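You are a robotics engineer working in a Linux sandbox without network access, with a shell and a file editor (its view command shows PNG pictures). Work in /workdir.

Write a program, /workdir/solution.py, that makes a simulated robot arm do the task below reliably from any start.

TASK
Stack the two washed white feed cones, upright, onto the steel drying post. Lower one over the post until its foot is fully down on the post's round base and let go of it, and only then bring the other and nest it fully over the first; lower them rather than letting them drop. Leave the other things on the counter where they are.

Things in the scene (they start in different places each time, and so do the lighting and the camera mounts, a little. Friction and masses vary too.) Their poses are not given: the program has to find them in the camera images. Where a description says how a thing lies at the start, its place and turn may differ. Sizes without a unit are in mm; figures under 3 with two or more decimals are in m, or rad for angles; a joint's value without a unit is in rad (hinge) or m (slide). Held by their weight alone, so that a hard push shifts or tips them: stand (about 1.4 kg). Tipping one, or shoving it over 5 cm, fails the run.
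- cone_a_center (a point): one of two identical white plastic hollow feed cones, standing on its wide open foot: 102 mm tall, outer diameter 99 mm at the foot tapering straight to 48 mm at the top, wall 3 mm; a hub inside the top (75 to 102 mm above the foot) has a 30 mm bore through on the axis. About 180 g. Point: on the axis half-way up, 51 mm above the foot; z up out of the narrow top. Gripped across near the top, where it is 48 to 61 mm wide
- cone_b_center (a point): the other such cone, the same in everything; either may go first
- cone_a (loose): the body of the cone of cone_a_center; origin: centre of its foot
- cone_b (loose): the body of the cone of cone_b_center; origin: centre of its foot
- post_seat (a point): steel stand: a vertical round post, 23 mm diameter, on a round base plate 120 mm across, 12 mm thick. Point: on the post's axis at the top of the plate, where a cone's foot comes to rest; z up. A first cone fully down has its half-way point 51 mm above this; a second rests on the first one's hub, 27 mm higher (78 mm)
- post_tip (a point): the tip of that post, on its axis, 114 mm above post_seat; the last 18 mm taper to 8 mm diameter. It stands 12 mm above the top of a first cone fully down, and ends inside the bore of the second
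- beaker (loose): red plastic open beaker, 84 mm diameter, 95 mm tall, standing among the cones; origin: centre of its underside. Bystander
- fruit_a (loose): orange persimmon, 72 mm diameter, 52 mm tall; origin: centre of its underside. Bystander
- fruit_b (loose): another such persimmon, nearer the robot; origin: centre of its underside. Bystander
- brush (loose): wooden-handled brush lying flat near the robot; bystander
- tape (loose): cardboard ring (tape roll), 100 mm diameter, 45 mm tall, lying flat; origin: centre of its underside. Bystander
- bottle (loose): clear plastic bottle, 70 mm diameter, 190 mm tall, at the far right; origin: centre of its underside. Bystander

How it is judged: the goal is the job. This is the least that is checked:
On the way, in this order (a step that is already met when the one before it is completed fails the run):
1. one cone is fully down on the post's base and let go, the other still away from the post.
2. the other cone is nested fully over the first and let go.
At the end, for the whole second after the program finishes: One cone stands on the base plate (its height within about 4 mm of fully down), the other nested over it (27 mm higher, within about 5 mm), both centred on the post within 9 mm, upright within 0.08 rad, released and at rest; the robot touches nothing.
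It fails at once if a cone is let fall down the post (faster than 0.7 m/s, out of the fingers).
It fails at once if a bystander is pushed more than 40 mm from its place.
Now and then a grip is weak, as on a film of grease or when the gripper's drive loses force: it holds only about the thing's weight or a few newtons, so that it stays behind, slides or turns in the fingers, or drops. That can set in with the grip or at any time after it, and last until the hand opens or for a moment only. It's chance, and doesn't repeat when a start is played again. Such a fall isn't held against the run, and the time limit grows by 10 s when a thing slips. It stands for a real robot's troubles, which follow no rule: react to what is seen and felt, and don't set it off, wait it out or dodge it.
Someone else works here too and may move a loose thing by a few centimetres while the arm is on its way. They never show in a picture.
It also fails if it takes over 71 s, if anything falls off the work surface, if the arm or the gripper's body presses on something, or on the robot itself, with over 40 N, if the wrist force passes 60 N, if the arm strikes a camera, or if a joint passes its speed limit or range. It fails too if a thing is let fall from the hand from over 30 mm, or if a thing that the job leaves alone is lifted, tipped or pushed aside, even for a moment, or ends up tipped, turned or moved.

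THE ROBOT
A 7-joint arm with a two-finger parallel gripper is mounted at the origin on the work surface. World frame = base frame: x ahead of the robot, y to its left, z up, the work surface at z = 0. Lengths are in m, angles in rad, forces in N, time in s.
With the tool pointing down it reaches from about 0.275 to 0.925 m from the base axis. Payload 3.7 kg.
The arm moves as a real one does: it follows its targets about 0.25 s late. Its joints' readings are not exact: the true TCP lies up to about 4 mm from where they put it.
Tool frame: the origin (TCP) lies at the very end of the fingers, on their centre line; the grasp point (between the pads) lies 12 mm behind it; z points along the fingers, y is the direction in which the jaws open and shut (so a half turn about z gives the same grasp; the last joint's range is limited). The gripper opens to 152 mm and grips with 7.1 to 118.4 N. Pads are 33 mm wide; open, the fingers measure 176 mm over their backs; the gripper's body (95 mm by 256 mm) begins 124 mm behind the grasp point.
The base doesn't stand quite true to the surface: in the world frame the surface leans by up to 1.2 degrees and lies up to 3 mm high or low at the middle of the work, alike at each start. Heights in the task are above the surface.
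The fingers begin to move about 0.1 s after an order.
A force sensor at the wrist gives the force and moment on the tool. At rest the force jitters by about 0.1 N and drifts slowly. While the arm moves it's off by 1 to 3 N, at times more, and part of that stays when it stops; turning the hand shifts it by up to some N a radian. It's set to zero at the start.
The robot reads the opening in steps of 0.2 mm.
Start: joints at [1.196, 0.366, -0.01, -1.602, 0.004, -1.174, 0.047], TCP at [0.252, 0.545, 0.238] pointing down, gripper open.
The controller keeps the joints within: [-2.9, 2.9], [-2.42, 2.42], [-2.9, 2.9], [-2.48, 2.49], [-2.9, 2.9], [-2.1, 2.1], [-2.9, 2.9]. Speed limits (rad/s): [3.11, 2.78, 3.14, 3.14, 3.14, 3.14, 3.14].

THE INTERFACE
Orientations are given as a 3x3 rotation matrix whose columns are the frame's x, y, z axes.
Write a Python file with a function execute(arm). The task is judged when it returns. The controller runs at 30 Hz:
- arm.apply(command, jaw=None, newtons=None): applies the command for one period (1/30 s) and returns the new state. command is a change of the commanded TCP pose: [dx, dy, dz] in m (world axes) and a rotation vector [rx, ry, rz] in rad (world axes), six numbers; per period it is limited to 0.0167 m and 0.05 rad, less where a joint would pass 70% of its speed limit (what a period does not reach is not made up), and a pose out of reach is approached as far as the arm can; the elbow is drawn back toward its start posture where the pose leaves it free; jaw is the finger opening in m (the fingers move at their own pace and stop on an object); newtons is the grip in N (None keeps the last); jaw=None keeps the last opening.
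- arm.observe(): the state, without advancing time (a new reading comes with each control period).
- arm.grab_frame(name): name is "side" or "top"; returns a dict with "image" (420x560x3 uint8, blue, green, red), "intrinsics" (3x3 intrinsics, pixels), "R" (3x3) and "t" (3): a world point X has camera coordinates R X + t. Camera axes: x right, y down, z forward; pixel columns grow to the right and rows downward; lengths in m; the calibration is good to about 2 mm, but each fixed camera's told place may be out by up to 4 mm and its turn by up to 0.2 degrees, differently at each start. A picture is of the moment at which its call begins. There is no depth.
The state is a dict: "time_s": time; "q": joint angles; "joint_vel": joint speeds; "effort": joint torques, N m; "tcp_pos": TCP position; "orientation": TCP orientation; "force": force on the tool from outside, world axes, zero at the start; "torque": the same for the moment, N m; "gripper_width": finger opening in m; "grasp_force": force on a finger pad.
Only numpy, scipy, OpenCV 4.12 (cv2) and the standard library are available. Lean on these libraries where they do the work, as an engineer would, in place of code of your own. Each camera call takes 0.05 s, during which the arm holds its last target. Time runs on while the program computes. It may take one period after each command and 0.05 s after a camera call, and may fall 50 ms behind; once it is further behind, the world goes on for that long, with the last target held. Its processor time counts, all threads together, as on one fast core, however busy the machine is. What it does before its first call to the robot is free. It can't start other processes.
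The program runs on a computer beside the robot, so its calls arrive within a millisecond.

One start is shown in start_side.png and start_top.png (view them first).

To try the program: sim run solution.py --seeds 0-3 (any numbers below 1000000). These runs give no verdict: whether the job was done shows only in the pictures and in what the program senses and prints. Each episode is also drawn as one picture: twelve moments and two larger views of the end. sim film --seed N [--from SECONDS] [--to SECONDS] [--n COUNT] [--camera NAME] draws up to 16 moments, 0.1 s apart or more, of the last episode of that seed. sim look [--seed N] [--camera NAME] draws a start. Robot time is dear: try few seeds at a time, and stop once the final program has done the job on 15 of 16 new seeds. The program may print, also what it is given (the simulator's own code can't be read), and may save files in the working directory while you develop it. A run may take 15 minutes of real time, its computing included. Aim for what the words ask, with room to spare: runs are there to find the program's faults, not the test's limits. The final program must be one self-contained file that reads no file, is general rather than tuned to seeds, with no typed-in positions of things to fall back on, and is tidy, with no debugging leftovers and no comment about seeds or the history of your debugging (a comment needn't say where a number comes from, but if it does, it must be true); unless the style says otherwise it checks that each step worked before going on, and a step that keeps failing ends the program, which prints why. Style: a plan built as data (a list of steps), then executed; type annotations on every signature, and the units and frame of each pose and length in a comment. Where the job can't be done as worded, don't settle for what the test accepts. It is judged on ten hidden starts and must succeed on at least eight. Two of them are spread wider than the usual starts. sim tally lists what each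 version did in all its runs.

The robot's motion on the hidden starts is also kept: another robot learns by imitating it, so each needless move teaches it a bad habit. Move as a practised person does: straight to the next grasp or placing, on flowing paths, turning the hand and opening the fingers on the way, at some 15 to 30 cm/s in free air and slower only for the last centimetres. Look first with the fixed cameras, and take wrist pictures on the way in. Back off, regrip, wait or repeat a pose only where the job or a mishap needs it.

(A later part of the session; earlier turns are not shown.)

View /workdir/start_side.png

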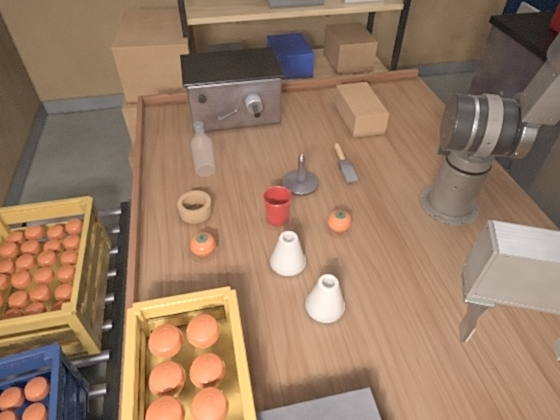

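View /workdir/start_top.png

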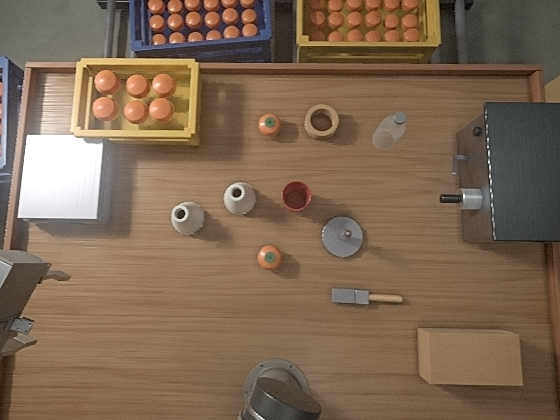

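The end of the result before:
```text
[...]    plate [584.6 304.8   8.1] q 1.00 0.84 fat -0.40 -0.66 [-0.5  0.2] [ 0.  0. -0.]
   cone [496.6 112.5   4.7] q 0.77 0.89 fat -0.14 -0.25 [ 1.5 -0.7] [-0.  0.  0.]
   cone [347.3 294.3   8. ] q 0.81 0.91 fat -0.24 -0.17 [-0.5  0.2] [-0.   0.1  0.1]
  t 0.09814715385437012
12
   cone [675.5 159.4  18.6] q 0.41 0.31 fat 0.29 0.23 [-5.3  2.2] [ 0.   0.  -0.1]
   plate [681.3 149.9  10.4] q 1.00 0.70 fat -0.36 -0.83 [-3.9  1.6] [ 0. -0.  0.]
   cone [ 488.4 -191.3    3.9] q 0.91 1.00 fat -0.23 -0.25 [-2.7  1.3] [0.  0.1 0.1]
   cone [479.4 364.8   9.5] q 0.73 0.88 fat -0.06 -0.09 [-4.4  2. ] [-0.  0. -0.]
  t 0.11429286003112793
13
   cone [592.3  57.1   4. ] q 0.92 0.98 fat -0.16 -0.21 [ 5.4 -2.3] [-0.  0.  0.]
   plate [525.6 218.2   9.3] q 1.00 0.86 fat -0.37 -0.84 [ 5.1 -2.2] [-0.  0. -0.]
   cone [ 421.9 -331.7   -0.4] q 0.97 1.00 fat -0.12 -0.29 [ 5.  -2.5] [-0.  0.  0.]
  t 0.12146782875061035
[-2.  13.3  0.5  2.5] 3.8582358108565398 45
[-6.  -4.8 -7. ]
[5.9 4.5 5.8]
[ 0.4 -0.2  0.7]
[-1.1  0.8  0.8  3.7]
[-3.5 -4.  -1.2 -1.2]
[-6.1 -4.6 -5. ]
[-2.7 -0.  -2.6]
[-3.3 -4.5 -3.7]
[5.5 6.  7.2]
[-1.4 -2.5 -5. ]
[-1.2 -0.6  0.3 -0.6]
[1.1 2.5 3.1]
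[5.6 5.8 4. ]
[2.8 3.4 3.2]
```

```bash
cd /workdir; cat > rec.py <<'E'

# ---- development recorder (not part of the solution) ----
import pickle as _pk, time as _tm
class _Rec:
    def __init__(s,arm): s.arm=arm; s.log=[]; s.frames=[]; s.t=0
    def observe(s): return s.arm.observe()
    def apply(s,c,jaw=None,newtons=None):
        st=s.arm.apply(c,jaw,newtons); s.log.append((np.array(c),jaw,newtons,st)); s.t=st['time_s']; return st
    def grab_frame(s,n):
        f=s.arm.grab_frame(n); s.frames.append((s.t,n,f,len(s.log))); return f
_exec=execute
def execute(arm):
    r=_Rec(arm)
    try: _exec(r)
    finally:
        r.grab_frame('side'); r.grab_frame('top')
        fn=f'/workdir/data/run_{_tm.time_ns()}.pkl'
        _pk.dump((r.log,r.frames),open(fn,'wb')); print(fn)
E
cat > ex_body.py <<'E'
from scipy.spatial.transform import Rotation
def execute(arm):
    np.set_printoptions(precision=4,suppress=True)
    top,side=View(arm.grab_frame('top')),View(arm.grab_frame('side'))
    found={'cone':[],'plate':[]}
    for b in top.blobs():
        p=Sighting(top.eye,top.ray(b),0).at_height(0.01)
        if not(0.22<np.hypot(*p[:2])<0.95 and p[0]>0.15): continue
        p[2]=0
        for nm,sh in (('cone',CONE),('plate',PLATE)):
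            a=top.find(sh,p,0.02); c=side.find(sh,a.at_height(0),0.025)
            if a.quality+c.quality>1.3: found[nm].append(a.at_height(0.013*p[1]))
    print(found)
    st=arm.observe(); cmd=st['tcp_pos'].copy()
    def go(p,v,jaw=None,n=None,stop=None):
        nonlocal cmd,st
        N=max(2,int(np.linalg.norm(p-cmd)/v*30*1.5)); p0=cmd.copy()
        for i in range(1,N+1):
            u=i/N; q=p0+(p-p0)*(u*u*(3-2*u) if stop is None else u)
            st=arm.apply([*(q-cmd),0,0,0],jaw,n); cmd=q
            if stop and stop(): return
    def wait(n,jaw=None,N=None):
        nonlocal st
        for _ in range(n): st=arm.apply([0]*6,jaw,N)
    def pics(): arm.grab_frame('side'); arm.grab_frame('top')
    c=max(found['cone'],key=lambda p:p[1]); P=found['plate'][0]
    go(c+[0,0,0.16],0.25,0.09,25); pics()
    go(c+[0,0,0.082],0.15); wait(15); pics()
    wait(30,0.0); pics(); print('grip',st['gripper_width'],st['force'],st['tcp_pos']-cmd)
    go(c+[0,0,0.242],0.2)
    go(P+[0,0,0.242],0.3); wait(15); pics(); print('over',st['gripper_width'],st['force'],st['tcp_pos']-cmd)
    go(P+[0,0,0.16],0.15); wait(15); pics()
    f0=st['force'].copy()
    hit=lambda: np.linalg.norm(st['force']-f0)>3
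    go(P+[0,0,0.11],0.04,stop=hit); wait(15); print('in',st['gripper_width'],st['force'],st['tcp_pos']-cmd)
    c0=cmd.copy()
    for d in ([1,0,0],[-1,0,0],[0,1,0],[0,-1,0]):
        go(c0+0.009*np.array(d),0.012,stop=lambda: np.linalg.norm(st['force']-f0)>1.5); print(d,st['tcp_pos']-c0,st['force']-f0); go(c0,0.04); wait(10)
    go(P+[0,0,0.085],0.015,stop=hit); wait(15); print('seat',st['gripper_width'],st['force'],st['tcp_pos']-P); pics()
    wait(20,0.09); go(cmd+[0,0,0.1],0.2); wait(10)
E
cat vis.py ex_body.py rec.py > ex.py; sim run ex.py --seeds 1
```

```text
seed 1: stopped at 13.15 s: the force at the wrist passed 60 N (13.15 s)
  peaks (forces smoothed over 0.04 s; joint_speed as a share of its limit): {'wrist_N': 60.38, 'joint_speed': 0.19}
  printed:
    {'cone': [array([ 0.6324, -0.0468, -0.0006]), array([0.5431, 0.3444, 0.0047])], 'plate': [array([ 0.5162, -0.3468, -0.0045])]}
    grip 0.054813 [ 0.5347 -0.2935  3.4351] [ 0.0001  0.0001 -0.0001]
    over 0.00045300000000000006 [-0.0847 -0.0804  0.0522] [0.0009 0.0016 0.0003]
seed 1 drawn, picture: /workdir/pics/film_15_1.png
1 run
```

View /workdir/pics/film_15_1.png

```bash
cd /workdir; ls data | grep run; python3 -c "import matplotlib; print('mpl')"
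```

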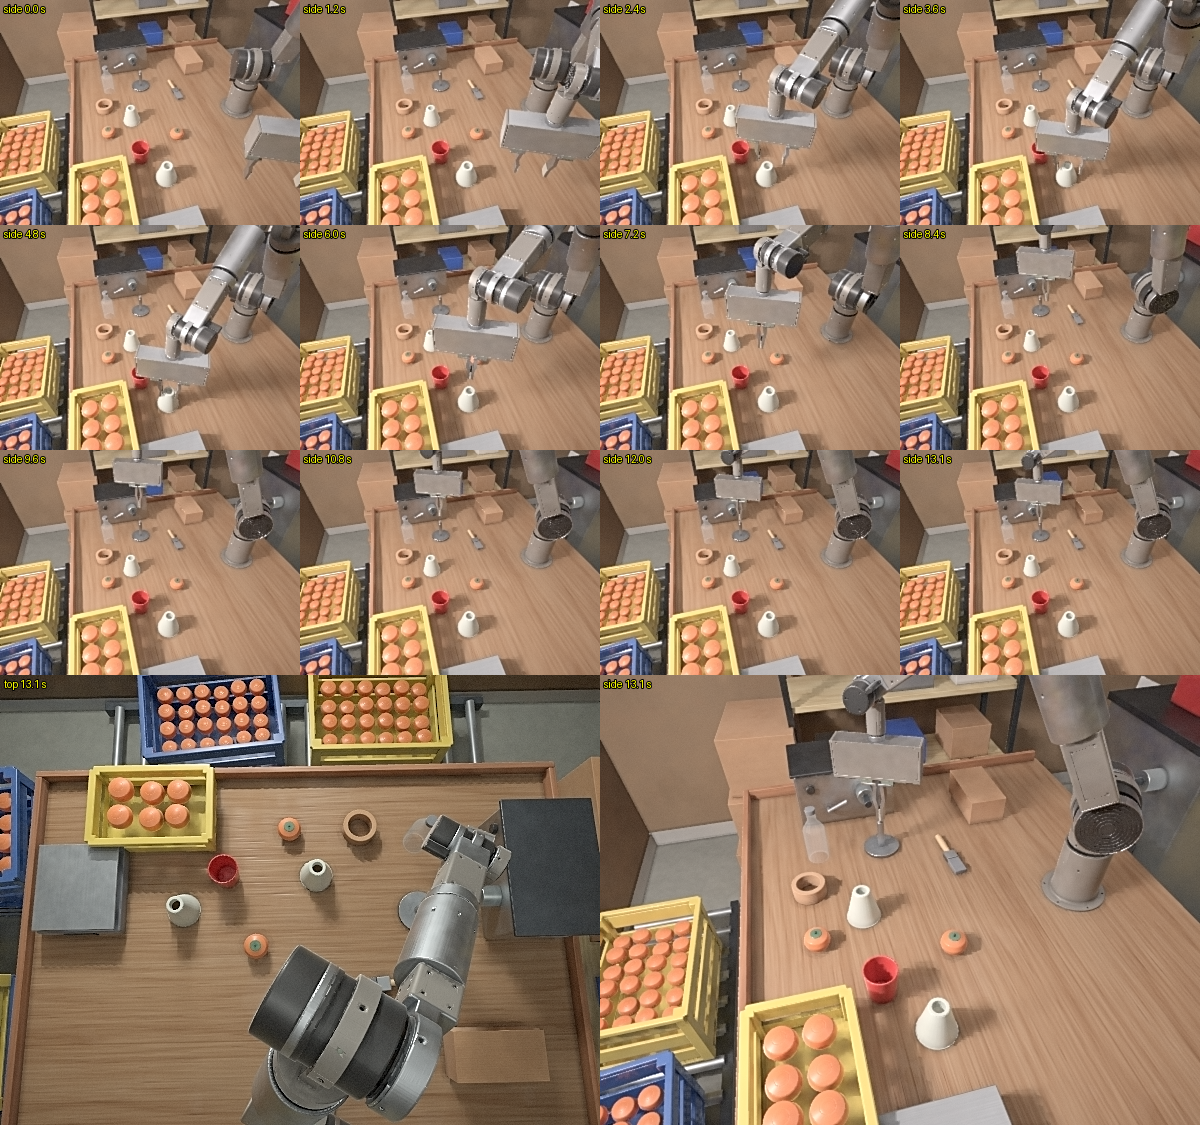

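```text
Traceback (most recent call last):
  File "<string>", line 1, in <module>
    import matplotlib; print('mpl')
    ^^^^^^^^^^^^^^^^^
ModuleNotFoundError: No module named 'matplotlib'
```

```bash
cd /workdir; python3 - <<'E'
s=open('ex_body.py').read()
s=s.replace("    go(P+[0,0,0.242],0.3)","    if st['gripper_width']<0.04: return\n    go(P+[0,0,0.242],0.3)")
s=s.replace("    go(P+[0,0,0.16],0.15)","    if st['gripper_width']<0.04: return\n    go(P+[0,0,0.16],0.15)")
s=s.replace("0.082]","0.078]").replace("0.085],0.015","0.08],0.01")
open('ex_body.py','w').write(s)
E
cat vis.py ex_body.py rec.py > ex.py; sim run ex.py --seeds 1
cat > dump.py <<'E'
import pickle,sys,glob,numpy as np
np.set_printoptions(precision=1,suppress=True,linewidth=220,floatmode='fixed')
f=sys.argv[1]
f=sorted(glob.glob('data/run*'))[int(f)] if len(f)<5 else f
log,fr=pickle.load(open(f,'rb'))
a,b,k=float(sys.argv[2]),float(sys.argv[3]),int(sys.argv[4])
cmd=log[0][3]['tcp_pos'].copy()
for i,(c,j,n,s) in enumerate(log):
    cmd=cmd+c[:3]
    if a<=s['time_s']<=b and i%k==0: print('%.2f'%s['time_s'],s['tcp_pos']*1e3,(cmd-s['tcp_pos'])*1e3,'F',s['force'],'T',s['torque']*100,'w %.1f g %.1f'%(s['gripper_width']*1e3,s['grasp_force']))
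E
python3 dump.py -1 0 30 3
```

```text
seed 1: ran (22.2 s)
  peaks (forces smoothed over 0.04 s; joint_speed as a share of its limit): {'wrist_N': 20.63, 'joint_speed': 0.19}
  printed:
    {'cone': [array([ 0.6324, -0.0468, -0.0006]), array([0.5431, 0.3444, 0.0047])], 'plate': [array([ 0.5162, -0.3468, -0.0045])]}
    grip 0.055719000000000005 [-1.5195  0.1703 15.9014] [0.0007 0.0006 0.0004]
    over 0.055719000000000005 [-0.1621  0.0402 -2.1898] [0.0009 0.0016 0.0003]
    in 0.055719000000000005 [ 1.5198 -1.4323 -1.7374] [0.0002 0.0005 0.0009]
    [1, 0, 0] [0.0002 0.0005 0.0008] [ 1.3387 -1.0917  0.0803]
    [-1, 0, 0] [0.0002 0.0005 0.0003] [ 1.0338 -1.3341  0.1195]
    [0, 1, 0] [ 0.0001  0.0005 -0.0001] [ 1.5069 -1.1309  0.2974]
    [0, -1, 0] [ 0.0001  0.0005 -0.0004] [ 2.2458 -2.036   0.3553]
    seat 0.055719000000000005 [-1.6715  2.0186 12.2024] [0.0005 0.     0.0929]
    /workdir/data/run_1799217002916732905.pkl
seed 1 drawn, picture: /workdir/pics/film_16_1.png
1 run
0.13 [251.4 544.3 237.8] [ 0.2 -0.1 -0.1] F [ 0.0  0.0 -0.1] T [ 0.1  0.4 -0.6] w 152.5 g 0.0
0.23 [251.3 544.2 237.8] [ 3.3 -2.2 -0.8] F [ 0.1 -0.1 -0.1] T [-2.3  0.0  0.3] w 149.9 g 0.0
0.33 [251.3 544.3 237.8] [ 9.7 -6.7 -2.4] F [ 0.1 -0.2 -0.2] T [-0.8  1.0 -0.8] w 131.5 g 0.0
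0.43 [253.0 543.5 237.8] [ 17.5 -12.4  -4.8] F [-1.0  0.5 -0.3] T [4.4 9.8 0.2] w 109.5 g 0.0
0.53 [259.6 542.2 237.7] [ 23.0 -19.4  -7.8] F [-1.3  2.4  1.4] T [17.8  5.8  0.1] w 93.0 g 0.0
0.63 [269.8 535.6 235.5] [ 27.1 -22.5  -9.1] F [-0.8  0.7 -0.6] T [3.9 5.3 0.1] w 90.3 g 0.0
0.73 [281.3 526.4 232.1] [ 31.9 -24.6  -9.8] F [-0.6  0.7 -1.2] T [ 1.6  4.8 -0.4] w 90.0 g 0.0
0.83 [294.9 516.6 228.9] [ 36.2 -27.0 -11.1] F [-1.0  0.3  0.0] T [1.3 4.8 0.3] w 90.0 g 0.0
0.93 [310.5 506.1 226.4] [ 39.7 -29.5 -13.3] F [-0.9  0.5 -0.4] T [2.7 3.1 0.1] w 90.0 g 0.0
1.03 [327.6 494.9 224.1] [ 42.4 -31.9 -16.0] F [-0.8 -0.3  1.2] T [ 0.1  3.3 -0.0] w 90.0 g 0.0
1.13 [346.0 482.7 220.2] [ 44.4 -33.6 -17.2] F [-1.0  0.4 -0.2] T [-1.5  2.9  0.8] w 90.0 g 0.0
1.23 [365.2 469.6 215.4] [ 45.7 -34.6 -17.5] F [-0.5  0.4 -0.0] T [-1.1  2.4 -0.5] w 90.0 g 0.0
1.33 [385.1 456.0 210.4] [ 46.1 -34.9 -17.6] F [0.7 0.5 0.8] T [ 0.8 -0.0  0.5] w 90.0 g 0.0
1.43 [404.5 441.4 204.7] [ 46.3 -33.7 -16.8] F [ 2.0  1.2 -1.0] T [ 2.6 -1.1  2.0] w 90.0 g 0.0
1.53 [422.9 425.8 198.2] [ 46.6 -30.9 -15.0] F [-0.2  0.6  0.4] T [ 1.9 -3.5 -0.6] w 90.0 g 0.0
1.63 [440.2 410.2 191.5] [ 46.6 -27.3 -12.7] F [-0.9  0.3 -1.1] T [-6.6  2.6 -0.3] w 90.0 g 0.0
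1.73 [458.6 397.2 186.6] [ 43.9 -25.0 -11.7] F [ 0.2  0.4 -0.5] T [-1.5 -2.8  0.6] w 90.0 g 0.0
1.83 [476.1 385.1 182.3] [ 40.1 -22.2 -10.8] F [0.4 0.3 1.1] T [-1.7 -4.7  2.0] w 90.0 g 0.0
1.93 [492.3 373.5 178.3] [ 35.2 -18.3  -9.7] F [ 1.2  0.2 -0.5] T [-0.8 -5.1  0.7] w 90.0 g 0.0
2.03 [507.5 363.6 175.1] [ 28.4 -14.2  -8.6] F [ 0.3  0.1 -0.0] T [-3.2 -3.2 -0.2] w 90.0 g 0.0
2.13 [521.1 355.5 172.1] [20.1 -9.8 -6.9] F [-0.1  0.8 -0.2] T [-3.5 -8.2  0.4] w 90.0 g 0.0
2.23 [530.7 350.0 169.2] [12.4 -5.6 -4.5] F [ 1.7 -0.4 -0.4] T [-7.4 -8.1 -0.4] w 90.0 g 0.0
2.43 [539.4 346.8 166.1] [ 3.7 -2.4 -4.9] F [-0.0 -0.3 -0.0] T [-2.7 -2.3 -1.0] w 90.0 g 0.0
2.53 [541.1 346.7 164.9] [  2.0  -2.3 -12.9] F [-0.3  0.2  0.3] T [-4.8  1.4 -0.3] w 90.0 g 0.0
2.63 [544.0 348.2 162.2] [ -0.9  -3.8 -23.4] F [-0.2 -0.2  0.7] T [-3.5  3.2  0.9] w 90.0 g 0.0
2.73 [547.0 350.0 155.9] [ -3.8  -5.5 -32.1] F [0.5 0.4 1.8] T [ 3.5 -6.1 -1.3] w 90.0 g 0.0
2.83 [545.7 348.7 143.4] [ -2.5  -4.3 -34.8] F [0.2 0.0 0.6] T [-2.4  1.8 -0.2] w 90.0 g 0.0
2.93 [544.3 347.4 129.0] [ -1.2  -3.0 -33.4] F [-0.5 -0.1  0.6] T [-1.8  0.3 -0.4] w 90.0 g 0.0
3.03 [543.9 346.2 114.8] [ -0.7  -1.7 -28.6] F [ 0.6 -0.1 -0.4] T [-4.6 -1.5  0.7] w 90.0 g 0.0
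3.13 [543.5 345.4 102.4] [ -0.4  -1.0 -19.7] F [-0.6 -0.0 -0.0] T [-0.1 -0.9  0.2] w 90.0 g 0.0
3.23 [543.2 345.0  93.4] [ -0.1  -0.6 -10.7] F [ 0.4  0.2 -1.3] T [ 0.6 -1.9  0.9] w 90.0 g 0.0
3.33 [543.2 344.9  88.4] [-0.1 -0.5 -5.7] F [-0.2  0.0 -0.9] T [-1.0  0.4  0.6] w 90.0 g 0.0
3.43 [543.5 345.0  86.2] [-0.3 -0.5 -3.5] F [ 0.0  0.1 -0.0] T [ 0.4  1.5 -0.2] w 90.0 g 0.0
3.53 [543.6 345.0  85.2] [-0.5 -0.6 -2.4] F [-0.2  0.2 -0.0] T [-2.0 -1.2  0.3] w 90.0 g 0.0
3.63 [543.6 345.0  84.6] [-0.5 -0.6 -1.8] F [ 0.3  0.2 -0.1] T [-0.6 -0.1 -0.7] w 90.0 g 0.0
3.83 [543.5 344.9  83.8] [-0.4 -0.5 -1.1] F [ 0.1  0.2 -0.2] T [ 0.8 -0.7  0.4] w 90.0 g 0.0
3.93 [543.5 344.9  83.7] [-0.4 -0.5 -0.9] F [-0.1  0.2 -0.1] T [-0.7 -1.2 -0.6] w 76.1 g 0.0
4.03 [543.8 344.7  83.6] [-0.7 -0.3 -0.9] F [-1.9  0.5  0.2] T [10.1 34.7 -3.3] w 55.9 g 24.6
4.13 [543.7 345.1  83.5] [-0.6 -0.6 -0.8] F [ 0.3 -0.5  0.6] T [-19.4  -4.8   1.3] w 55.7 g 24.3
4.23 [543.8 345.2  83.5] [-0.7 -0.7 -0.8] F [-0.8 -0.4  1.9] T [-1.0 31.6 -0.6] w 55.7 g 24.5
4.33 [543.6 345.0  83.3] [-0.5 -0.6 -0.6] F [0.5 0.9 7.7] T [16.3 -6.8 -1.0] w 55.7 g 25.2
4.43 [543.7 345.0  83.3] [-0.6 -0.6 -0.5] F [-0.0  0.7  9.6] T [12.9 10.2 -2.6] w 55.7 g 25.4
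4.53 [543.7 345.1  83.2] [-0.6 -0.6 -0.5] F [-0.6  0.7 11.5] T [ 8.3 23.7 -3.1] w 55.7 g 25.7
4.63 [543.8 345.1  83.2] [-0.6 -0.7 -0.4] F [-0.8  0.6 13.7] T [ 4.4 40.1 -2.7] w 55.7 g 25.9
4.73 [543.8 345.1  83.1] [-0.7 -0.6 -0.4] F [-1.5  0.2 15.9] T [ 0.0 57.4 -3.0] w 55.7 g 26.2
4.93 [543.9 345.1  83.1] [-0.7 -0.7  2.9] F [-2.5  0.0 19.3] T [-9.4 86.4 -5.0] w 55.7 g 26.6
5.03 [543.9 345.2  83.0] [-0.8 -0.7 11.8] F [-3.1 -0.2 20.3] T [-15.1 106.9  -3.2] w 55.7 g 26.7
5.13 [543.6 344.9  83.2] [-0.5 -0.5 25.2] F [ 3.5  3.1 10.3] T [ 62.9 -78.3  -0.6] w 55.7 g 25.6
5.23 [538.9 341.9  86.0] [ 4.2  2.5 39.3] F [-1.0  0.0 -5.0] T [-9.2 13.7 -1.3] w 55.7 g 24.0
5.33 [537.6 341.2  98.0] [ 5.5  3.2 46.4] F [-1.4 -0.4 -3.9] T [ 1.2  6.0 -0.8] w 55.7 g 24.0
5.43 [541.0 343.1 117.4] [ 2.1  1.3 47.3] F [ 0.8  0.2 -2.7] T [ 7.1 -9.2  2.4] w 55.7 g 24.0
5.53 [542.4 344.1 137.0] [ 0.7  0.3 48.0] F [ 0.6  0.1 -1.3] T [ 3.6 -5.7 -2.0] w 55.7 g 24.0
5.63 [542.5 344.2 155.9] [ 0.6  0.2 48.3] F [ 0.6  0.9 -2.0] T [ 0.4 -0.5 -0.9] w 55.7 g 24.0
5.73 [542.7 344.3 175.0] [ 0.4  0.1 46.1] F [-0.3  0.9 -2.1] T [ 1.8 -0.7  0.4] w 55.7 g 24.0
5.83 [542.9 344.4 193.5] [ 0.2  0.0 41.1] F [ 0.2  0.0 -1.6] T [ 1.4  0.0 -0.0] w 55.7 g 24.0
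5.93 [543.0 344.5 210.3] [ 0.1 -0.1 33.2] F [ 0.1  0.0 -1.7] T [ 1.5 -1.4 -0.2] w 55.7 g 24.0
6.03 [543.1 344.5 224.3] [ 0.1 -0.1 22.4] F [-0.1 -0.6 -0.6] T [ 2.2  0.7 -0.4] w 55.7 g 24.0
6.13 [543.4 344.8 234.7] [-0.3 -2.1 12.0] F [ 0.5  0.6 -1.1] T [ 2.2 -1.8  1.3] w 55.7 g 24.0
6.23 [543.4 344.3 240.7] [-0.5 -6.7  5.9] F [-0.0  0.9 -1.5] T [ 7.2 -0.4 -0.5] w 55.7 g 24.0
6.33 [543.2 342.2 243.7] [ -0.6 -12.7   2.9] F [-0.6  0.4 -2.7] T [ 2.4  4.4 -1.3] w 55.7 g 24.0
6.43 [544.7 339.4 246.8] [ -2.6 -21.0  -0.4] F [ 0.4  1.1 -2.0] T [ 4.9  2.8 -1.1] w 55.7 g 24.0
6.53 [545.3 334.0 249.3] [ -3.7 -29.3  -3.1] F [ 0.6  1.1 -1.2] T [13.3 -5.8 -1.7] w 55.7 g 24.0
6.63 [542.1 323.1 248.6] [ -1.2 -34.6  -2.6] F [-1.0  0.5 -1.9] T [ 7.9 15.8 -1.3] w 55.7 g 24.0
6.73 [542.0 308.3 247.9] [ -1.8 -38.3  -2.2] F [-0.4 -0.4 -1.4] T [ 9.1 -0.2 -1.2] w 55.7 g 24.0
6.83 [542.3 291.5 247.6] [ -2.9 -42.2  -2.1] F [-0.1  0.7 -3.3] T [ 7.6 -0.4  1.1] w 55.7 g 24.0
6.93 [541.6 274.0 247.1] [ -3.0 -47.2  -2.0] F [-1.2  0.7 -2.1] T [ 8.8 -0.5 -1.8] w 55.7 g 24.0
7.03 [540.9 254.4 246.8] [ -3.3 -51.7  -2.0] F [ 0.3  0.6 -2.0] T [ 7.4 -0.7 -0.2] w 55.7 g 24.0
7.13 [540.2 232.8 246.6] [ -3.6 -55.8  -2.1] F [-0.4  1.6 -1.2] T [ 7.3 -2.1 -0.0] w 55.7 g 24.0
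7.23 [539.4 209.5 246.4] [ -3.8 -59.4  -2.3] F [-0.0 -0.2 -2.9] T [ 7.9 -0.8 -0.3] w 55.7 g 24.0
7.33 [538.5 184.7 246.1] [ -4.0 -62.5  -2.4] F [-0.5  0.1 -1.7] T [5.3 0.9 2.2] w 55.7 g 24.0
7.43 [537.6 158.5 245.8] [ -4.3 -65.2  -2.5] F [ 0.3  0.4 -1.4] T [ 5.2 -0.2  0.1] w 55.7 g 24.0
7.53 [536.6 131.2 245.5] [ -4.4 -67.4  -2.5] F [-0.2 -0.0 -2.4] T [ 4.3 -0.6 -0.2] w 55.7 g 24.0
7.63 [535.6 103.1 245.2] [ -4.5 -69.1  -2.6] F [-0.7  0.2 -2.0] T [ 4.1  0.5 -0.4] w 55.7 g 24.0
7.73 [534.5  74.1 244.8] [ -4.6 -70.3  -2.6] F [-0.6 -0.4 -0.8] T [ 2.8 -1.8  0.7] w 55.7 g 24.0
7.83 [533.3  44.7 244.4] [ -4.6 -71.0  -2.6] F [-1.0  0.9 -0.9] T [ 2.1  0.0 -0.0] w 55.7 g 24.0
7.93 [532.1  14.9 244.0] [ -4.6 -71.3  -2.6] F [-0.1 -0.4 -1.3] T [3.1 0.0 0.2] w 55.7 g 24.0
8.03 [530.9 -14.9 243.9] [ -4.5 -71.1  -2.9] F [-0.4  1.0 -2.2] T [ 1.4 -3.6  0.4] w 55.7 g 24.0
8.13 [528.6 -44.6 244.3] [ -3.3 -70.4  -3.7] F [ 0.7  0.2 -2.0] T [ 1.5 -2.7  0.4] w 55.7 g 24.0
8.23 [524.5 -73.8 244.4] [ -0.3 -69.5  -4.1] F [-0.5  0.4 -2.6] T [-2.1  0.4  1.1] w 55.7 g 24.0
8.33 [ 522.3 -102.5  244.0] [  0.8 -68.1  -4.1] F [-1.1 -0.2 -1.9] T [0.2 5.6 0.3] w 55.7 g 24.0
8.43 [ 522.1 -130.8  243.7] [ -0.0 -65.9  -4.2] F [ 0.3  0.3 -1.7] T [-1.6  1.0  0.7] w 55.7 g 24.0
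8.53 [ 522.2 -158.4  243.4] [ -1.1 -62.9  -4.1] F [-0.4 -0.0 -2.1] T [-1.2 -1.3 -0.2] w 55.7 g 24.0
8.63 [ 521.0 -184.7  243.1] [ -0.8 -59.7  -4.2] F [-0.2  0.3 -2.0] T [-1.5  1.2  0.5] w 55.7 g 24.0
8.73 [ 519.7 -209.8  242.8] [ -0.3 -55.9  -4.2] F [ 0.7 -0.4 -2.6] T [-2.5  1.8 -1.1] w 55.7 g 24.0
8.83 [ 518.0 -234.2  242.7] [  0.6 -50.7  -4.3] F [ 0.6 -0.6 -1.9] T [-0.1 -0.7 -0.3] w 55.7 g 24.0
8.93 [ 515.8 -257.6  242.7] [  2.1 -44.4  -4.6] F [-0.8  0.0 -3.0] T [-0.6  0.8 -0.0] w 55.7 g 24.0
9.03 [ 513.7 -278.9  242.7] [  3.7 -37.7  -4.7] F [-0.1 -1.2 -2.3] T [-7.8  5.0  0.0] w 55.7 g 24.0
9.13 [ 512.6 -296.7  242.5] [  4.4 -31.9  -4.7] F [-0.4 -0.2 -1.7] T [-1.6  1.3  0.1] w 55.7 g 24.0
9.23 [ 512.2 -311.5  242.3] [  4.4 -26.2  -4.7] F [-0.3 -0.4 -1.3] T [-6.6  9.4 -1.0] w 55.7 g 24.0
9.33 [ 513.9 -323.0  241.4] [  2.4 -20.8  -3.8] F [ 0.0 -0.7 -1.6] T [-5.8 -0.7  0.1] w 55.7 g 24.0
9.43 [ 515.5 -331.5  239.7] [  0.7 -15.1  -2.2] F [ 0.3 -0.3 -1.9] T [-5.2 -2.2  0.1] w 55.7 g 24.0
9.53 [ 516.4 -337.4  238.5] [-0.2 -9.5 -0.9] F [-0.2 -0.4 -2.3] T [-6.2 -0.5 -0.0] w 55.7 g 24.0
9.63 [ 517.1 -340.6  238.0] [-0.9 -6.3 -0.5] F [ 0.1 -0.3 -2.2] T [-4.2  0.2  0.8] w 55.7 g 24.0
9.73 [ 517.4 -342.3  238.0] [-1.2 -4.5 -0.5] F [ 0.2 -0.1 -1.8] T [-1.9  0.6 -0.1] w 55.7 g 24.0
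9.83 [ 517.2 -344.0  238.1] [-1.0 -2.8 -0.6] F [ 0.1 -0.1 -1.8] T [-1.2 -0.8 -0.9] w 55.7 g 24.0
9.93 [ 517.1 -345.0  237.9] [-0.8 -1.9 -0.4] F [ 0.2  0.3 -2.0] T [-0.2 -1.1 -0.1] w 55.7 g 24.0
10.13 [ 517.3 -346.1  237.5] [-1.0 -0.8 -1.6] F [-0.1  0.1 -1.9] T [ 0.6 -1.0 -0.7] w 55.7 g 24.0
10.23 [ 517.3 -346.4  237.3] [-1.1 -0.4 -9.0] F [ 0.0 -0.0 -1.7] T [ 1.1 -0.0  0.2] w 55.7 g 24.0
10.33 [ 517.9 -346.9  237.0] [ -1.7   0.0 -20.7] F [ 0.5 -0.1 -0.3] T [ 0.4 -3.5 -0.2] w 55.7 g 24.0
10.43 [ 518.8 -347.6  232.2] [ -2.6   0.7 -30.5] F [ 0.3 -0.0  0.1] T [-1.1 -2.3 -0.8] w 55.7 g 24.0
10.53 [ 518.1 -347.2  221.4] [ -1.9   0.4 -35.0] F [ 0.1 -0.4 -1.7] T [ 0.8  1.7 -0.2] w 55.7 g 24.0
10.63 [ 517.4 -346.9  207.2] [ -1.2   0.0 -34.8] F [ 0.3 -0.1 -2.6] T [ 1.2 -0.1  0.2] w 55.7 g 24.0
10.73 [ 516.9 -346.7  192.4] [ -0.7  -0.2 -30.8] F [-0.3 -0.1 -2.5] T [ 1.6 -0.8  0.5] w 55.7 g 24.0
10.83 [ 516.6 -346.5  179.1] [ -0.4  -0.3 -23.2] F [-0.7  0.8 -2.4] T [ 0.9 -1.1 -0.6] w 55.7 g 24.0
10.93 [ 516.4 -346.3  168.8] [ -0.2  -0.5 -13.3] F [ 0.0  0.1 -2.5] T [-0.4  0.5  0.2] w 55.7 g 24.0
11.03 [ 516.4 -346.1  162.5] [-0.2 -0.8 -7.0] F [-0.2 -0.0 -2.3] T [ 0.7  0.0 -0.0] w 55.7 g 24.0
11.13 [ 516.4 -346.5  159.6] [-0.2 -0.4 -4.0] F [-0.0  0.1 -2.1] T [ 0.9  0.6 -1.1] w 55.7 g 24.0
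11.23 [ 516.6 -346.6  158.2] [-0.4 -0.3 -2.7] F [-0.0 -0.0 -1.9] T [ 1.0 -0.9  1.7] w 55.7 g 24.0
11.33 [ 516.6 -346.6  157.5] [-0.4 -0.3 -1.9] F [-0.0  0.2 -2.0] T [-0.8 -1.4  0.7] w 55.7 g 24.0
11.53 [ 516.6 -346.5  156.5] [-0.3 -0.4 -2.7] F [ 0.2 -0.2 -1.9] T [ 2.0 -1.1  0.0] w 55.7 g 24.0
11.63 [ 516.6 -346.5  156.0] [-0.4 -0.3 -4.9] F [-0.1  0.0 -1.8] T [ 0.1 -1.6 -0.4] w 55.7 g 24.0
11.73 [ 516.7 -346.6  154.9] [-0.5 -0.2 -6.5] F [ 0.1 -0.2 -1.8] T [ 1.8 -0.2  0.1] w 55.7 g 24.0
11.83 [ 516.6 -346.5  152.4] [-0.4 -0.3 -6.7] F [-0.0 -0.0 -1.6] T [ 0.9 -1.5 -2.0] w 55.7 g 24.0
11.93 [ 516.5 -346.4  149.7] [-0.3 -0.4 -6.7] F [ 0.3 -0.1 -1.7] T [-0.4  0.2 -0.7] w 55.7 g 24.0
12.03 [ 516.5 -346.4  147.1] [-0.2 -0.4 -6.8] F [ 0.5 -0.1 -1.8] T [ 1.5 -1.5 -0.3] w 55.7 g 24.0
12.13 [ 516.5 -346.4  144.6] [-0.2 -0.4 -6.9] F [-0.1  0.1 -2.1] T [ 0.6 -1.6 -0.4] w 55.7 g 24.0
12.23 [ 516.5 -346.5  142.0] [-0.3 -0.4 -7.0] F [-0.2  0.4 -1.8] T [ 0.2 -0.7  0.2] w 55.7 g 24.0
12.33 [ 516.5 -346.5  139.3] [-0.3 -0.4 -7.0] F [ 0.3 -0.3 -1.8] T [ 1.3 -1.4 -0.2] w 55.7 g 24.0
12.43 [ 516.5 -346.5  136.7] [-0.3 -0.4 -7.1] F [ 0.1 -0.3 -1.7] T [ 1.7 -3.1 -0.7] w 55.7 g 24.0
12.53 [ 516.5 -346.5  134.0] [-0.3 -0.4 -7.1] F [-0.1 -0.0 -1.7] T [ 1.4 -1.2 -0.6] w 55.7 g 24.0
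12.63 [ 516.5 -346.5  131.4] [-0.3 -0.4 -7.1] F [-0.0  0.1 -1.4] T [ 2.2 -1.3 -0.7] w 55.7 g 24.0
12.73 [ 516.5 -346.4  128.7] [-0.3 -0.4 -7.1] F [-0.1 -0.2 -1.5] T [ 0.5 -2.3 -1.3] w 55.7 g 24.0
12.83 [ 516.5 -346.5  126.0] [-0.3 -0.4 -7.1] F [ 0.1  0.0 -1.9] T [ 3.4  0.9 -1.5] w 55.7 g 24.0
12.93 [ 516.5 -346.5  123.3] [-0.3 -0.4 -7.1] F [ 0.3  0.3 -1.7] T [ 1.7 -0.9  0.6] w 55.7 g 24.0
13.03 [ 516.5 -346.4  120.7] [-0.3 -0.4 -7.1] F [-0.0  0.1 -1.5] T [ 0.9 -1.2 -0.4] w 55.7 g 24.0
13.13 [ 516.5 -346.5  118.0] [-0.3 -0.4 -7.1] F [ 0.1  0.2 -1.3] T [ 1.2 -1.1 -0.1] w 55.7 g 24.0
13.23 [ 516.7 -346.6  115.3] [-0.5 -0.2 -7.1] F [ 1.1 -0.6 -1.1] T [-22.2 -22.6   0.2] w 55.7 g 24.1
13.33 [ 517.2 -347.2  112.9] [-1.0  0.3 -7.4] F [ 2.0 -1.8 -0.1] T [-60.3 -51.7   2.4] w 55.7 g 24.2
13.43 [ 517.4 -347.5  110.5] [-1.2  0.6 -5.0] F [ 2.0 -2.4  0.2] T [-74.2 -60.6   1.3] w 55.7 g 24.3
13.53 [ 516.9 -347.0  108.5] [-0.7  0.1 -2.9] F [ 1.6 -1.9 -1.4] T [-56.9 -46.5   2.8] w 55.7 g 24.1
13.63 [ 516.4 -346.3  107.1] [-0.2 -0.6 -1.6] F [ 1.3 -2.0 -1.9] T [-54.1 -40.9   0.2] w 55.7 g 24.1
13.73 [ 516.4 -346.3  106.6] [-0.2 -0.6 -1.1] F [ 1.4 -1.2 -1.8] T [-35.1 -40.0   1.3] w 55.7 g 24.0
13.83 [ 516.4 -346.3  106.4] [-0.1 -0.5 -0.9] F [ 1.5 -1.4 -1.7] T [-36.4 -35.4   1.3] w 55.7 g 24.1
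13.93 [ 516.4 -346.3  106.3] [-0.1 -0.5 -0.7] F [ 1.1 -1.0 -1.6] T [-34.5 -33.0   0.3] w 55.7 g 24.0
14.03 [ 516.4 -346.3  106.2] [-0.1 -0.6 -0.6] F [ 1.2 -0.8 -1.9] T [-31.4 -30.5   1.3] w 55.7 g 24.0
14.13 [ 516.4 -346.3  106.0] [-0.2 -0.6 -0.5] F [ 1.0 -0.9 -1.9] T [-31.9 -32.0   1.2] w 55.7 g 24.0
14.23 [ 516.4 -346.3  105.9] [-0.1 -0.6 -0.4] F [ 1.2 -1.0 -1.7] T [-30.2 -30.8   0.6] w 55.7 g 24.0
14.33 [ 516.4 -346.3  105.8] [-0.7 -0.5 -0.3] F [ 1.2 -1.2 -1.7] T [-29.2 -32.3   1.0] w 55.7 g 24.0
14.43 [ 516.3 -346.3  105.6] [-0.1 -0.5 -0.1] F [ 1.5 -1.0 -1.9] T [-33.3 -41.6   1.2] w 55.7 g 24.0
14.53 [ 516.3 -346.4  105.5] [-0.1 -0.5 -0.0] F [ 1.4 -1.1 -1.6] T [-31.5 -41.6   2.3] w 55.7 g 24.1
14.63 [ 516.3 -346.4  105.5] [-0.1 -0.5  0.0] F [ 1.6 -1.4 -1.8] T [-32.0 -41.4   1.3] w 55.7 g 24.1
14.73 [ 516.3 -346.4  105.4] [-0.1 -0.5  0.1] F [ 1.4 -0.9 -1.7] T [-34.8 -43.6   0.9] w 55.7 g 24.1
14.83 [ 516.3 -346.3  105.3] [-0.1 -0.5  0.2] F [ 1.8 -1.3 -1.6] T [-42.0 -49.6   1.3] w 55.7 g 24.1
14.93 [ 516.3 -346.4  105.3] [-0.1 -0.5  0.3] F [ 1.8 -1.3 -1.4] T [-44.6 -54.1   0.8] w 55.7 g 24.1
15.03 [ 516.3 -346.3  105.2] [-0.1 -0.5  0.3] F [ 2.0 -1.6 -1.4] T [-47.2 -57.4   0.7] w 55.7 g 24.1
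15.13 [ 516.3 -346.3  105.1] [-0.1 -0.5  0.4] F [ 2.3 -1.7 -1.4] T [-52.4 -62.5   1.8] w 55.7 g 24.1
15.23 [ 516.2 -346.3  105.0] [ 0.0 -0.7  0.5] F [ 1.7 -1.4 -1.3] T [-43.8 -53.7   2.8] w 55.7 g 24.1
15.33 [ 516.2 -346.3  105.0] [ 0.1 -0.6  0.6] F [ 2.0 -1.5 -1.7] T [-44.4 -59.0   1.7] w 55.7 g 24.1
15.43 [ 516.1 -346.2  104.9] [ 0.1 -0.6  0.6] F [ 2.1 -1.6 -1.2] T [-45.6 -58.4   1.3] w 55.7 g 24.1
15.53 [ 516.1 -346.2  104.8] [ 0.1 -0.6  0.7] F [ 2.1 -1.5 -1.6] T [-44.6 -58.0   1.2] w 55.7 g 24.1
15.63 [ 516.1 -346.2  104.7] [ 0.2 -0.7  0.6] F [ 2.1 -1.6 -1.7] T [-47.0 -58.1   2.1] w 55.7 g 24.1
15.73 [ 516.0 -346.1  104.6] [ 0.2 -0.7  0.0] F [ 2.2 -1.4 -1.7] T [-45.8 -59.6   1.3] w 55.7 g 24.1
15.83 [ 516.0 -346.1  104.8] [ 0.2 -0.7 -0.8] F [ 1.2 -0.9 -2.3] T [-24.6 -33.1   0.8] w 55.7 g 24.0
15.93 [ 516.0 -346.1  105.1] [ 0.2 -0.7 -1.8] F [ 0.5 -0.4 -2.0] T [-11.9 -18.4   0.5] w 55.7 g 24.0
16.03 [ 516.1 -346.1  104.9] [ 0.1 -0.7 -2.2] F [-0.2 -0.2 -2.1] T [-3.6 -7.7  0.8] w 55.7 g 24.0
16.13 [ 516.2 -346.2  104.6] [ 0.0 -0.7 -2.7] F [-0.3  0.1 -2.0] T [1.0 0.9 0.3] w 55.7 g 24.0
16.23 [ 516.5 -346.4  104.5] [-0.2 -0.5 -3.1] F [-0.1  0.1 -2.0] T [-0.3 -0.8 -0.5] w 55.7 g 24.0
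16.33 [ 516.7 -346.5  104.3] [-0.5 -0.3 -3.6] F [ 0.1  0.1 -1.9] T [ 1.7 -0.3 -1.2] w 55.7 g 24.0
16.43 [ 516.9 -346.6  104.0] [-0.7 -0.2 -4.0] F [-0.0  0.0 -1.9] T [ 1.4 -0.0  0.7] w 55.7 g 24.0
16.53 [ 517.0 -346.8  103.8] [-0.8 -0.1 -4.5] F [-0.0  0.2 -2.1] T [ 1.8 -0.2  1.2] w 55.7 g 24.0
16.63 [ 517.2 -346.8  103.6] [-1.0 -0.0 -4.9] F [ 0.1  0.0 -2.1] T [1.0 0.6 0.0] w 55.7 g 24.0
16.73 [ 517.3 -346.9  103.3] [-1.1  0.1 -5.3] F [ 0.1  0.0 -1.8] T [0.8 1.0 1.2] w 55.7 g 24.0
16.83 [ 517.3 -346.9  102.5] [-1.1  0.1 -5.1] F [ 0.2  0.1 -2.1] T [ 0.4 -0.1  0.3] w 55.7 g 24.0
16.93 [ 516.9 -346.7  100.5] [-0.7 -0.2 -3.9] F [ 0.3  0.1 -1.9] T [ 2.5 -0.5 -0.0] w 55.7 g 24.0
17.03 [ 516.6 -346.5   98.9] [-0.4 -0.3 -2.9] F [ 0.3 -0.1 -1.9] T [ 2.1 -0.7 -0.7] w 55.7 g 24.0
17.13 [ 516.5 -346.5   97.8] [-0.3 -0.4 -2.5] F [-0.2  0.1 -1.9] T [ 1.2 -1.2 -0.9] w 55.7 g 24.0
17.23 [ 516.5 -346.4   97.0] [-0.3 -0.4 -2.4] F [ 0.2 -0.0 -1.8] T [ 0.7 -1.2 -0.1] w 55.7 g 24.0
17.33 [ 516.5 -346.5   96.3] [-0.3 -0.4 -2.3] F [-0.2 -0.0 -2.3] T [0.6 0.1 0.1] w 55.7 g 24.0
17.43 [ 516.5 -346.5   95.7] [-0.3 -0.4 -2.4] F [ 0.0  0.1 -1.9] T [ 1.4 -0.9 -1.4] w 55.7 g 24.0
17.53 [ 516.5 -346.5   95.0] [-0.3 -0.4 -2.3] F [ 0.3  0.1 -2.0] T [ 3.0 -2.5 -0.3] w 55.7 g 24.0
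17.63 [ 516.5 -346.4   94.3] [-0.3 -0.4 -2.3] F [ 0.1  0.1 -2.0] T [ 2.3 -0.9  0.9] w 55.7 g 24.0
17.73 [ 516.5 -346.4   93.6] [-0.3 -0.4 -2.3] F [ 0.2  0.2 -1.9] T [ 0.8 -2.2  0.6] w 55.7 g 24.0
17.83 [ 516.5 -346.5   93.0] [-0.3 -0.4 -2.3] F [-0.0  0.3 -2.0] T [ 1.9 -1.0 -0.3] w 55.7 g 24.0
17.93 [ 516.5 -346.4   92.3] [-0.2 -0.4 -2.3] F [ 0.1  0.5 -1.9] T [ 1.1 -1.8  0.8] w 55.7 g 24.0
18.03 [ 516.5 -346.5   91.6] [-0.3 -0.4 -2.3] F [ 0.1  0.0 -1.9] T [ 2.1 -0.4 -0.8] w 55.7 g 24.0
18.13 [ 516.5 -346.4   90.9] [-0.3 -0.4 -2.3] F [-0.0  0.2 -1.8] T [ 1.2 -0.6  1.4] w 55.7 g 24.0
18.23 [ 516.5 -346.4   90.3] [-0.3 -0.4 -2.3] F [ 0.0  0.0 -1.8] T [ 2.4 -0.9 -0.5] w 55.7 g 24.0
18.33 [ 516.5 -346.4   89.6] [-0.3 -0.4 -2.3] F [ 0.3 -0.1 -2.1] T [ 1.7 -0.4  0.1] w 55.7 g 24.0
18.43 [ 516.5 -346.4   89.0] [-0.3 -0.4 -2.3] F [-0.1  0.0 -1.5] T [ 2.5 -1.2  0.5] w 55.7 g 24.1
18.53 [ 516.5 -346.5   88.6] [-0.3 -0.3 -2.2] F [-0.7  1.2  6.6] T [32.0 27.8 -1.0] w 55.7 g 25.0
18.63 [ 516.6 -346.6   88.6] [-0.4 -0.3 -2.1] F [-1.2  2.0  9.7] T [50.7 50.7 -2.7] w 55.7 g 25.4
18.73 [ 516.6 -346.7   88.5] [-0.4 -0.2 -2.1] F [-1.4  1.7 11.2] T [55.9 59.5 -5.6] w 55.7 g 25.6
18.83 [ 516.7 -346.7   88.5] [-0.5 -0.1 -2.0] F [-2.1  2.3 11.9] T [58.4 63.5 -1.4] w 55.7 g 25.7
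18.93 [ 516.7 -346.8   88.5] [-0.5 -0.1 -2.0] F [-1.8  2.1 12.4] T [59.9 64.7 -2.9] w 55.7 g 25.7
19.13 [ 516.7 -346.8   88.5] [-0.5 -0.0 -2.0] F [-1.6  2.2 12.4] T [58.6 67.8 -2.9] w 55.7 g 25.8
19.23 [ 517.1 -347.0   88.1] [-0.9  0.1 -1.7] F [ 0.7 -0.5  0.6] T [-4.4 -6.3 -0.0] w 63.4 g 0.0
19.33 [ 516.6 -346.6   87.2] [-0.4 -0.3 -0.8] F [-0.0 -0.1  0.1] T [ 0.4  1.4 -0.1] w 83.2 g 0.0
19.43 [ 516.5 -346.5   87.0] [-0.2 -0.3 -0.6] F [0.1 0.0 0.0] T [-2.0  0.1 -0.6] w 89.1 g 0.0
19.53 [ 516.5 -346.5   87.0] [-0.3 -0.4 -0.5] F [ 0.4 -0.0  0.1] T [ 0.0  1.7 -0.1] w 89.8 g 0.0
19.63 [ 516.5 -346.5   87.0] [-0.3 -0.4 -0.6] F [ 0.1 -0.0 -0.2] T [-0.4 -0.1  0.3] w 90.0 g 0.0
19.73 [ 516.5 -346.4   87.0] [-0.3 -0.4 -0.5] F [ 0.1 -0.0  0.1] T [-1.0 -0.4 -0.4] w 90.0 g 0.0
19.83 [ 516.5 -346.4   86.9] [-0.3 -0.4  4.6] F [ 0.2 -0.0 -0.3] T [-1.1  1.0 -1.1] w 90.0 g 0.0
19.93 [ 516.6 -346.4   86.9] [-0.3 -0.4 17.7] F [ 0.1 -0.1  0.1] T [ 0.0 -1.6 -0.8] w 90.0 g 0.0
20.03 [ 513.1 -344.2   87.6] [ 3.1 -2.7 35.4] F [-0.2 -0.1 -1.7] T [-4.3 -4.8  0.4] w 90.0 g 0.0
20.13 [ 511.0 -343.0   97.2] [ 5.2 -3.9 46.0] F [-1.2  0.7 -1.4] T [2.0 4.4 0.4] w 90.0 g 0.0
20.23 [ 513.7 -345.0  115.7] [ 2.5 -1.9 46.8] F [0.8 1.1 0.3] T [-5.0 -5.8  1.0] w 90.0 g 0.0
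20.33 [ 515.1 -345.8  134.8] [ 1.2 -1.1 42.9] F [ 0.2 -0.4  0.3] T [-2.5 -2.2  0.4] w 90.0 g 0.0
20.43 [ 515.4 -346.0  152.1] [ 0.8 -0.9 33.7] F [ 0.6  0.7 -0.2] T [-0.4 -0.5 -0.8] w 90.0 g 0.0
20.53 [ 515.7 -346.1  166.4] [ 0.5 -0.7 20.1] F [0.2 0.4 1.3] T [ 0.0 -1.0 -0.7] w 90.0 g 0.0
20.63 [ 516.2 -346.4  176.1] [ 0.0 -0.5 10.3] F [-0.1 -0.4  0.9] T [-1.4 -1.8 -0.7] w 90.0 g 0.0
20.73 [ 516.3 -346.4  181.3] [-0.1 -0.5  5.1] F [ 0.1 -0.1  0.8] T [-1.3 -1.1 -1.8] w 90.0 g 0.0
```

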